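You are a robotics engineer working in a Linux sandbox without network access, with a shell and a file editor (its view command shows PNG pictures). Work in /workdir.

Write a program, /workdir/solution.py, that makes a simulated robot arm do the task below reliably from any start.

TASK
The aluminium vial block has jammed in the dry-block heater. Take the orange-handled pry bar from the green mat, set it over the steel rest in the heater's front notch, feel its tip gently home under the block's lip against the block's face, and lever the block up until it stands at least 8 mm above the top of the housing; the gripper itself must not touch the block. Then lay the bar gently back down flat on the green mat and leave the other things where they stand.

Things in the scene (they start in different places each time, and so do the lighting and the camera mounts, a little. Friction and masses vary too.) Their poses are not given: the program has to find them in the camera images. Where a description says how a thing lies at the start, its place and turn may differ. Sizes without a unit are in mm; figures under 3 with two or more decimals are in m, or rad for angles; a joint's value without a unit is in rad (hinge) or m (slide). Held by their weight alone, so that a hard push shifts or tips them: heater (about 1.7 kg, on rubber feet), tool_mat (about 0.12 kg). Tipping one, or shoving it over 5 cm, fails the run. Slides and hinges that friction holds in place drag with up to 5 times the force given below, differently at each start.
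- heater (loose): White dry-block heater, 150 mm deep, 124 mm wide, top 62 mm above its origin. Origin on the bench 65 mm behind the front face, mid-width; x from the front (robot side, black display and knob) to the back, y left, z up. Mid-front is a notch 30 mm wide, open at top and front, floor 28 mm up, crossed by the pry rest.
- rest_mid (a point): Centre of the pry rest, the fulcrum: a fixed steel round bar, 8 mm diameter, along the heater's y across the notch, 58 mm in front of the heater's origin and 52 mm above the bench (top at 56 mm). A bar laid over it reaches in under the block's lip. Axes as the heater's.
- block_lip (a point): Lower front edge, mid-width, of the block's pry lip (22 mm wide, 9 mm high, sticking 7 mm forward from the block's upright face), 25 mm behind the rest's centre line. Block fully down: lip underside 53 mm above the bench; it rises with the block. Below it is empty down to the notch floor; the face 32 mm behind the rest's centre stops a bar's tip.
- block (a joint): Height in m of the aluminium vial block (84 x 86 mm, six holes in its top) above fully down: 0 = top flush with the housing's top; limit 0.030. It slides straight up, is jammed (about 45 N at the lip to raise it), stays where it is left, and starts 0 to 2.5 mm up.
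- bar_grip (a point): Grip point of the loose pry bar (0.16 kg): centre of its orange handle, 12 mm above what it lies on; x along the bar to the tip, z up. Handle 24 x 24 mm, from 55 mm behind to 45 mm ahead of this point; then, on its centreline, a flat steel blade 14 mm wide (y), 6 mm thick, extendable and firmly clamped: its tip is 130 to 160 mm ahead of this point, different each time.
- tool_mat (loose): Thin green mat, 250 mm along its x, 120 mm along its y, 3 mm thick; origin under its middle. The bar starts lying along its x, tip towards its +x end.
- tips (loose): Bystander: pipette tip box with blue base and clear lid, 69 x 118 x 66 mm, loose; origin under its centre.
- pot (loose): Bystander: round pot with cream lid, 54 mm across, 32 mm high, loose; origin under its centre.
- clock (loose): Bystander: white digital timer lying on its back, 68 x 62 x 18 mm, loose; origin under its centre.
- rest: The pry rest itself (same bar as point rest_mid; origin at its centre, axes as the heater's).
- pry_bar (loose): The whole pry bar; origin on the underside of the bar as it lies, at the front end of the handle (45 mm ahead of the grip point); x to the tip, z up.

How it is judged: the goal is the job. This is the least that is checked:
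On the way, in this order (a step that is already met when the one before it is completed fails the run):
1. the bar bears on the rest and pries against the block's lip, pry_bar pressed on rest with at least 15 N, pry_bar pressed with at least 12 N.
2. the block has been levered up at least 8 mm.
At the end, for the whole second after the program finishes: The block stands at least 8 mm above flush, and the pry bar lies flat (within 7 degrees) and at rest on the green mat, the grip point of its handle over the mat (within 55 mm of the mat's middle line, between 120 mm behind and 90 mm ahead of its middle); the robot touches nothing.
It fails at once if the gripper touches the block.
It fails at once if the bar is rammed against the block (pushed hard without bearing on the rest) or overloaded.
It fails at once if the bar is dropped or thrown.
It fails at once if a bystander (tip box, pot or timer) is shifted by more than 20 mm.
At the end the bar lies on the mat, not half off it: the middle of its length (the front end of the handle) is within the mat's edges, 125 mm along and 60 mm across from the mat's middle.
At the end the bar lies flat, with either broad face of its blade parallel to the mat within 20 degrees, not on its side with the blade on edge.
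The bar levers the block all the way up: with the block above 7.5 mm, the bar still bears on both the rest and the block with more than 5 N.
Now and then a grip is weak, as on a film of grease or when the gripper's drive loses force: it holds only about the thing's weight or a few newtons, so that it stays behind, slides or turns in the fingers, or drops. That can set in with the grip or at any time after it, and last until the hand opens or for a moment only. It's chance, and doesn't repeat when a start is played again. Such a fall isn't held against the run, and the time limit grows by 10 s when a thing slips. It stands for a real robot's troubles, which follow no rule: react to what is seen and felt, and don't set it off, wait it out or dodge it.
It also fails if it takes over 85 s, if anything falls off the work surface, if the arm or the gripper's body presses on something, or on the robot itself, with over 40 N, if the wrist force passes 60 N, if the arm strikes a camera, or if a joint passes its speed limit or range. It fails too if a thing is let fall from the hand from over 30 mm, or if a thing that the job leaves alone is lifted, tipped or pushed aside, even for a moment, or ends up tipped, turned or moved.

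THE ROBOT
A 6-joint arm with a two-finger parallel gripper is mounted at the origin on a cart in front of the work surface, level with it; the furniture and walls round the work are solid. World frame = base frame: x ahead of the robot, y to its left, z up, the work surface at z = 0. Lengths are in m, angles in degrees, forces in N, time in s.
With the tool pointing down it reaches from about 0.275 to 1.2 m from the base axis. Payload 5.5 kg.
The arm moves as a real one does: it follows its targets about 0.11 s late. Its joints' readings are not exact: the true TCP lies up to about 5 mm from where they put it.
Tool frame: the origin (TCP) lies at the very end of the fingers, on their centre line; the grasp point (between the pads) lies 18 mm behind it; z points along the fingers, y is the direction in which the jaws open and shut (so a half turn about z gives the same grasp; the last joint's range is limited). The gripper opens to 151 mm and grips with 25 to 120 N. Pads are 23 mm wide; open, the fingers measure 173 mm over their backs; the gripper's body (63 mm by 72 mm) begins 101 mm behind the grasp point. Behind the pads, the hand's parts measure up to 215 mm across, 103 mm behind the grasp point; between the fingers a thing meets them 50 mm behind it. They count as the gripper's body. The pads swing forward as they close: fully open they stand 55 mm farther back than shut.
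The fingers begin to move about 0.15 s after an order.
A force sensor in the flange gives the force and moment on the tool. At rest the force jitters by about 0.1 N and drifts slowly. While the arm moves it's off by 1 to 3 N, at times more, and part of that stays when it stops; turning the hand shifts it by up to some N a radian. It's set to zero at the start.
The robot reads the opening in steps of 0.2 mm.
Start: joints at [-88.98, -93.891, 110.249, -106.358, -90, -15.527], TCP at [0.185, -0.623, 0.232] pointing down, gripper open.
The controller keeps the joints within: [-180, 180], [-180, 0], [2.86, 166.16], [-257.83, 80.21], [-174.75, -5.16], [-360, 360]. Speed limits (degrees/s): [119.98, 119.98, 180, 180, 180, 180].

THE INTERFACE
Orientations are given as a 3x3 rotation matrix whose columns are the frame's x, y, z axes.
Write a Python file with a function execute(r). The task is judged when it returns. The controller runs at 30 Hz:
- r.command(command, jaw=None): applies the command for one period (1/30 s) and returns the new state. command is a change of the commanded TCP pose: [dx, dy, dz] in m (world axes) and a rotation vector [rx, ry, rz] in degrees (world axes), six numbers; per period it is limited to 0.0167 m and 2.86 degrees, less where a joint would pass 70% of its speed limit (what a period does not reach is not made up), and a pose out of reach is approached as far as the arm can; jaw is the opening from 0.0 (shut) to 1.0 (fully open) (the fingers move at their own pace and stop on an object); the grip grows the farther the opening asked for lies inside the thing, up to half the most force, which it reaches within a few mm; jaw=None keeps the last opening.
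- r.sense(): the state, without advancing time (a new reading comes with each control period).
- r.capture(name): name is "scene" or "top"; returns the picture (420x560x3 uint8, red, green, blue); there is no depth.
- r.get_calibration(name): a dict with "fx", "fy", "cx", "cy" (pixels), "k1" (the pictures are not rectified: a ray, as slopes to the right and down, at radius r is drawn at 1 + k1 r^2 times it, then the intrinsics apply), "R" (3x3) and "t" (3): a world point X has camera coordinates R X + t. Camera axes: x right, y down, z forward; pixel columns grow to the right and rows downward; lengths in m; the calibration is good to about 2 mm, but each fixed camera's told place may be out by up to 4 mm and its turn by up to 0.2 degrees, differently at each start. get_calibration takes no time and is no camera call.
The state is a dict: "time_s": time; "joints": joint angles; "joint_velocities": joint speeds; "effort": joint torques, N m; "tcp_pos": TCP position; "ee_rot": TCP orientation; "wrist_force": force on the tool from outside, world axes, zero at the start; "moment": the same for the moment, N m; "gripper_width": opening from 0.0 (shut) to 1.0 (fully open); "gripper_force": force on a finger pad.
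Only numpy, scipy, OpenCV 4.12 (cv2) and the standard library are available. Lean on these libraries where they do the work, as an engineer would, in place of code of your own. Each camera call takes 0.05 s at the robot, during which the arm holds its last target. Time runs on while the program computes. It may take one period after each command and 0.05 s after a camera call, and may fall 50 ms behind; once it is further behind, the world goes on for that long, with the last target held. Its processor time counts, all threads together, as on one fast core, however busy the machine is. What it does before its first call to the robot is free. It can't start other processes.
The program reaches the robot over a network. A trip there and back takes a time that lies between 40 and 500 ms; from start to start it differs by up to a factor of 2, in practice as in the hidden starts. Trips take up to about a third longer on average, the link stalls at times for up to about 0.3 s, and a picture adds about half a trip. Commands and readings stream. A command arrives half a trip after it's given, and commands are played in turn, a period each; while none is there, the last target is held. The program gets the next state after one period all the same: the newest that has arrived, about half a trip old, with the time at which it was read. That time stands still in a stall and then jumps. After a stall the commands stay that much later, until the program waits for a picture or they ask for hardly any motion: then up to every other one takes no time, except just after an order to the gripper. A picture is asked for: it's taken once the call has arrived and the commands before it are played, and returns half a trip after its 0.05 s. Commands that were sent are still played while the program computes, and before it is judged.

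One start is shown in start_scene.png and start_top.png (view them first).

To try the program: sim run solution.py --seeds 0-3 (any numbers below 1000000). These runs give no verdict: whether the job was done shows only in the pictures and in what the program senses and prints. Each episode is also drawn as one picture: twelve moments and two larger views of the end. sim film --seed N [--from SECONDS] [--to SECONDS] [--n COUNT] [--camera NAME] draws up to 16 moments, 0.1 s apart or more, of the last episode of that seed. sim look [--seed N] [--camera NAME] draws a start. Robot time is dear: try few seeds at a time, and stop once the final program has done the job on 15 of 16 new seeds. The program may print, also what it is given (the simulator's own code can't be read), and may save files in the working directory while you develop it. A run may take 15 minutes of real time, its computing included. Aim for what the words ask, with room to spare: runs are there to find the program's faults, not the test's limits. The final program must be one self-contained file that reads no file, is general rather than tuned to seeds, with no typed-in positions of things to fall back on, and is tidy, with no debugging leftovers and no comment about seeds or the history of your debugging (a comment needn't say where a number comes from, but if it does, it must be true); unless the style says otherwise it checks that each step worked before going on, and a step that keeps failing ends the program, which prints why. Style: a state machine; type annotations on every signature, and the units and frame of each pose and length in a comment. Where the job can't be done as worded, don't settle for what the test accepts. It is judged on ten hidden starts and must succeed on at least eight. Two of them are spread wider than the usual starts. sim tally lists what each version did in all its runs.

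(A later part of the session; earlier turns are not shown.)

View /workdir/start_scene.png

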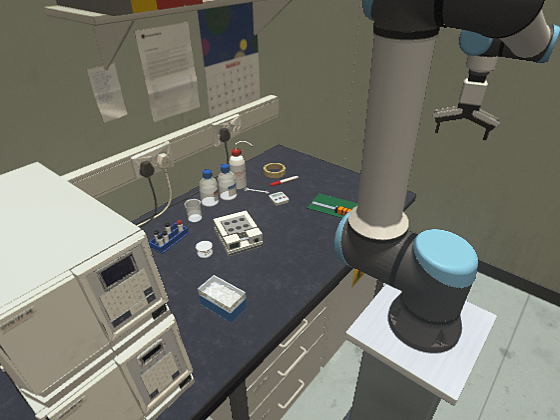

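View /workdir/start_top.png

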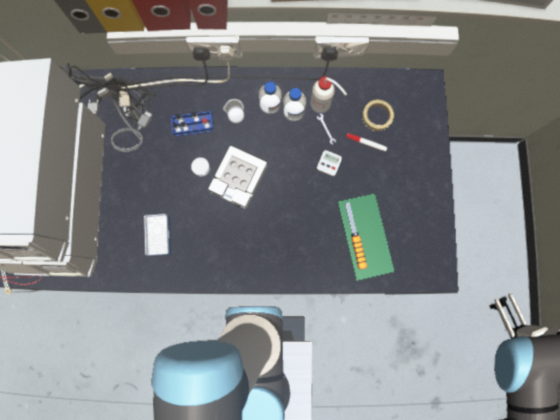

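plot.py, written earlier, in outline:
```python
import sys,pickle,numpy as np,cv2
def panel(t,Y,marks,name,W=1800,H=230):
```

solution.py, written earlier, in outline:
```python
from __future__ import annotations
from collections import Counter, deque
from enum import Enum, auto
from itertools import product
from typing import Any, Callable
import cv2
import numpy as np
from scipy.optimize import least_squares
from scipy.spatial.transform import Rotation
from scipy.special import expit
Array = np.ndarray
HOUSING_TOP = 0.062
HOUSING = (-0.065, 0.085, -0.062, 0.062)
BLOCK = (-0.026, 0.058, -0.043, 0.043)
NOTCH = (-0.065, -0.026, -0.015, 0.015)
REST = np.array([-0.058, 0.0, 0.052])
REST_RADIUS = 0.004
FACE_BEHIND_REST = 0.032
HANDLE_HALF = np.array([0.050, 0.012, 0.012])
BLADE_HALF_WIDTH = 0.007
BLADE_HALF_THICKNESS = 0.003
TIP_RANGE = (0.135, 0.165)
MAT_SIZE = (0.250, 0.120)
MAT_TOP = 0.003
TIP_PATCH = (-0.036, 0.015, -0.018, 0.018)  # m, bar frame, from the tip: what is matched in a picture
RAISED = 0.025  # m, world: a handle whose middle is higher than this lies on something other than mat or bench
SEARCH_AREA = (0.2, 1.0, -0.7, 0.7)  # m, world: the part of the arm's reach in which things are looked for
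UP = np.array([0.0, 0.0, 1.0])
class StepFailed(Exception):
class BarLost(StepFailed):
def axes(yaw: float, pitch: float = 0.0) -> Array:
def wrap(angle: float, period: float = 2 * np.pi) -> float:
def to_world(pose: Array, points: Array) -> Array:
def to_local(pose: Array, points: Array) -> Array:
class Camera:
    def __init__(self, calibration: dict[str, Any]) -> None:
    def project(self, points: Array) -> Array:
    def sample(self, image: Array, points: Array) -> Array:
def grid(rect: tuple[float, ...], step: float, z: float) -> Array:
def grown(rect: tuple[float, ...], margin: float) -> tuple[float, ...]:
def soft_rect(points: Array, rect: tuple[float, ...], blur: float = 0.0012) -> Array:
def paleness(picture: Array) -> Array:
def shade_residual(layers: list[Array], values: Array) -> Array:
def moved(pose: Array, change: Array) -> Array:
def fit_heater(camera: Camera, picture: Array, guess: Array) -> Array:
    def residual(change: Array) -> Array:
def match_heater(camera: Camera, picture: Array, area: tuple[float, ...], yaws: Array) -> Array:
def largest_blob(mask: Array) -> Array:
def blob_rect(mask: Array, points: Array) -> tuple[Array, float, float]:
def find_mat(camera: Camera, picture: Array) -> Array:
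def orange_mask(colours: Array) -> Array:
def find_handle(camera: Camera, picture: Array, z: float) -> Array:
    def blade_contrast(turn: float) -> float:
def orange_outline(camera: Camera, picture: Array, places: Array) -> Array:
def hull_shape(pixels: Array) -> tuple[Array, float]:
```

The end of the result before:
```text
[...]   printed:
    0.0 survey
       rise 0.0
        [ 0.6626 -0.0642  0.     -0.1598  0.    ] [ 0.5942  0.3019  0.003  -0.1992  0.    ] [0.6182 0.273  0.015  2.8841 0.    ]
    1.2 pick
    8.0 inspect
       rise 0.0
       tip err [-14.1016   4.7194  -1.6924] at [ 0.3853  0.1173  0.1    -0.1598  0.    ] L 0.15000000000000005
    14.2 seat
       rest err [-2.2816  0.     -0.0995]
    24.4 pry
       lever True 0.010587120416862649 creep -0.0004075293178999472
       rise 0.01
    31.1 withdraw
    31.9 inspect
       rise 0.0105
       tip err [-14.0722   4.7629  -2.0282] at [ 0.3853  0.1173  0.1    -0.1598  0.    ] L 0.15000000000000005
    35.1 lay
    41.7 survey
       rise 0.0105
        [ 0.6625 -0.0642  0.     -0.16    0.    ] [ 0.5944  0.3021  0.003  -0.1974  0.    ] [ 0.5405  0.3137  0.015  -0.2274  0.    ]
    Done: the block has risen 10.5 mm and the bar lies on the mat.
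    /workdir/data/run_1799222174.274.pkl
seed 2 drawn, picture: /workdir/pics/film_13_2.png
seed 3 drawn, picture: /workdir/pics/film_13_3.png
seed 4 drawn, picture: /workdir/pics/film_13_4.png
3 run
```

```bash
cd /workdir; python3 plot.py 12 33 data/run_1799222152.752.pkl data/run_1799222164.297.pkl; python3 -c "
from plot import *
from solution import *
np.set_printoptions(precision=4,suppress=True,linewidth=200)
d=load('data/run_1799222152.752.pkl')
for i in np.where((d['t']>26)&(d['t']<99))[0][::3]: print(round(d['t'][i],2),d['p'][i],round(np.degrees(np.arcsin(d['R'][i][2,0])),1),d['F'][i],d['M'][i],round(d['w'][i],1),round(d['gf'][i]))
rows=[]
for f,h in(('data/run_1799222152.752.pkl',[0.6775,-0.0175,0,-.319,0]),('data/run_1799222164.297.pkl',[0.5873,-0.117,0,-.6586,0])):
  d=load(f);c=Camera(d['cal']['scene']);u=c.project(to_world(np.array(h),[-.05,0,.06])).astype(int)
  P=[p[2] for p in d['pics'] if p[0]=='scene'];P=(P+P)[:5] if len(P)<5 else P
  rows.append(np.hstack([cv2.resize(im[u[1]-40:u[1]+40,u[0]-40:u[0]+40],None,fx=4.8,fy=4.8,interpolation=cv2.INTER_CUBIC) for im in P[:5]]))
cv2.imwrite('z2.png',np.vstack(rows)[...,::-1])
"
```

View /workdir/z.png

View /workdir/z2.png

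```text
26.03 [0.5264 0.0325 0.0532] 0.3 [-7.8853 -1.3269 11.8258] [0.705  2.6461 0.0205] 20.8 62
26.15 [0.5264 0.0325 0.0513] -0.8 [-7.6112 -0.344  12.3452] [ 0.77    2.8379 -0.0038] 20.8 62
26.25 [0.5265 0.0325 0.0497] -1.7 [-8.0543 -0.8237 12.2643] [0.7867 2.7865 0.0036] 20.8 62
26.35 [0.5266 0.0325 0.0481] -2.6 [-8.4444 -0.6127 12.3878] [0.8336 2.9313 0.005 ] 20.8 62
26.44 [0.5268 0.0324 0.0466] -3.4 [-7.2896 -0.7677 11.413 ] [0.6587 2.4481 0.0029] 20.8 62
26.53 [0.527  0.0323 0.0451] -4.2 [-8.1388 -1.0105 11.8788] [ 0.7291  2.6673 -0.019 ] 20.8 62
26.63 [0.5272 0.0323 0.0435] -5.1 [-8.7394 -0.6214 12.1434] [ 0.7962  2.8826 -0.0069] 20.8 62
26.74 [0.5274 0.0322 0.0417] -6.1 [-8.9573 -0.8791 12.2451] [0.8151 2.8529 0.0034] 20.8 62
26.82 [0.5276 0.0322 0.0404] -6.8 [-9.0917 -0.6187 12.8493] [0.8707 3.0352 0.0098] 20.8 63
26.95 [0.528  0.032  0.0384] -8.0 [-8.1678 -0.7014 12.0813] [ 0.7482  2.6656 -0.0112] 20.8 63
27.02 [0.5282 0.032  0.0374] -8.6 [-9.5681 -0.619  12.4469] [ 0.8314  2.9814 -0.0267] 20.8 63
27.12 [0.5285 0.0319 0.0357] -9.5 [-9.5259 -0.4502 12.5288] [ 0.8388  2.9406 -0.0078] 20.8 63
27.24 [0.5289 0.0317 0.0339] -10.6 [-9.6311 -0.0345 12.1481] [ 0.8312  2.8036 -0.0153] 20.8 63
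27.35 [0.5288 0.0318 0.0331] -10.9 [-9.9343 -0.243  12.7833] [0.854  2.8894 0.    ] 20.8 63
27.8 [0.5291 0.0317 0.0331] -11.0 [-9.8562 -0.364  12.5309] [ 0.8496  2.9032 -0.0055] 20.8 63
27.9 [0.5291 0.0317 0.0331] -11.0 [-9.8427 -0.4624 12.1747] [0.8548 2.8901 0.0093] 20.8 63
28.0 [0.5291 0.0317 0.0331] -11.0 [-9.7092 -0.5351 12.3487] [ 0.8588  2.9166 -0.0045] 20.8 63
28.11 [0.5291 0.0317 0.0331] -11.0 [-9.737  -0.5638 12.4618] [ 0.8469  2.8996 -0.0128] 20.8 63
28.21 [0.5292 0.0316 0.0331] -11.0 [-1.0404 -3.3748 -0.0801] [0.1495 0.582  0.0202] 28.5 0
28.3 [0.529  0.0316 0.0329] -11.0 [-1.0477 -3.2049 -0.132 ] [0.1485 0.568  0.0125] 39.6 0
28.39 [0.529  0.0316 0.0329] -11.0 [-0.9007 -3.3309  0.0701] [0.1408 0.567  0.0082] 50.9 0
28.5 [0.529  0.0316 0.0329] -11.0 [-0.7398 -3.287  -0.1601] [0.1411 0.5585 0.0128] 60.0 0
28.59 [0.529  0.0316 0.0329] -11.0 [-0.9945 -3.1498 -0.2475] [0.1325 0.5718 0.0203] 60.0 0
28.71 [0.5284 0.0318 0.0336] -10.4 [-1.8304 -2.5439 -0.726 ] [0.1817 0.6812 0.0195] 60.0 0
28.78 [0.5279 0.032  0.0355] -9.2 [-1.0792 -2.6385  0.1632] [0.1645 0.5524 0.0195] 60.0 0
28.88 [0.5277 0.0321 0.0389] -7.4 [-1.0882 -2.4192 -0.8854] [0.1001 0.462  0.0109] 60.0 0
29.01 [0.527  0.0323 0.045 ] -4.0 [ 0.329  -3.3921 -0.5577] [0.018  0.1372 0.023 ] 60.0 0
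29.11 [0.5271 0.0322 0.0489] -2.1 [ 0.408  -3.3563  0.1642] [-0.0514 -0.0352  0.0257] 60.0 0
29.19 [0.5271 0.0322 0.0503] -1.4 [-0.4416 -3.0016 -0.4888] [-0.0402 -0.0474  0.0239] 60.0 0
29.3 [0.5267 0.0324 0.0505] -1.1 [-0.8811 -3.0649 -0.2873] [-0.0425  0.0432  0.0238] 60.0 0
29.39 [0.5266 0.0324 0.0504] -1.1 [-1.1067 -3.0638 -0.2529] [-0.0145  0.0512  0.0272] 60.0 0
29.49 [0.5265 0.0324 0.0504] -1.1 [-0.8919 -2.9553 -0.3143] [-0.0343  0.0523  0.0239] 60.0 0
29.61 [0.5265 0.0324 0.0504] -1.1 [-0.7455 -3.0279 -0.4554] [-0.0246  0.0243  0.0166] 59.3 0
29.68 [0.5265 0.0324 0.0504] -1.1 [-0.6693 -3.035  -0.3422] [-0.0228  0.0192  0.0235] 53.3 0
29.8 [0.5265 0.0324 0.0504] -1.1 [-0.9709 -3.0689 -0.2973] [-0.0242  0.0486  0.0258] 44.5 0
29.9 [0.5265 0.0324 0.0504] -1.1 [-0.7715 -3.0013 -0.4446] [-0.0315  0.0426  0.0191] 36.5 0
30.01 [0.5265 0.0325 0.0504] -1.1 [-0.7648 -3.1209 -0.3895] [-0.0289  0.0504  0.0283] 28.5 0
30.1 [0.5265 0.0324 0.0504] -1.1 [-1.4952 -3.3626  0.79  ] [-0.1179  0.2538 -0.0135] 21.7 31
30.21 [0.5265 0.0324 0.0505] -1.1 [-2.2644 -3.1676  1.9097] [-0.0212  0.4777 -0.0207] 19.0 63
30.28 [0.5265 0.0324 0.0505] -1.1 [-2.1594 -3.2084  1.8621] [-0.0173  0.478  -0.021 ] 19.0 63
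30.4 [0.5266 0.0324 0.0501] -1.3 [-3.9332 -2.9046  3.1791] [ 0.1838  1.1918 -0.0301] 19.0 63
30.51 [0.5267 0.0324 0.0486] -2.2 [-4.7543 -2.3467  4.916 ] [ 0.2447  1.4262 -0.0237] 19.0 63
30.61 [0.5268 0.0324 0.047 ] -3.0 [-6.6114 -2.2037  8.6828] [ 0.4542  2.2053 -0.0385] 19.0 63
30.68 [0.5269 0.0323 0.046 ] -3.6 [-7.7661 -1.4055 11.1129] [ 0.6026  2.6865 -0.0609] 19.0 64
30.8 [0.527  0.0323 0.044 ] -4.7 [-10.1902  -0.4693  12.3321] [ 0.8516  3.5242 -0.0667] 19.0 64
30.89 [0.5272 0.0323 0.0425] -5.6 [-9.4946 -0.8376 12.3174] [ 0.875   3.4204 -0.0548] 19.0 64
31.0 [0.5274 0.0322 0.0407] -6.5 [-9.8157 -0.2867 12.0936] [ 0.93    3.4662 -0.0559] 19.0 64
31.08 [0.5276 0.0321 0.0396] -7.2 [-10.1341  -0.4878  12.5375] [ 0.969   3.6197 -0.0632] 19.0 64
31.2 [0.5278 0.0321 0.0377] -8.2 [-11.2086   0.2582  13.151 ] [ 1.0222  3.712  -0.0499] 19.0 64
31.31 [0.5282 0.032  0.0361] -9.2 [-16.9811   1.4238  24.2446] [ 1.3499  5.2529 -0.0896] 19.0 66
```

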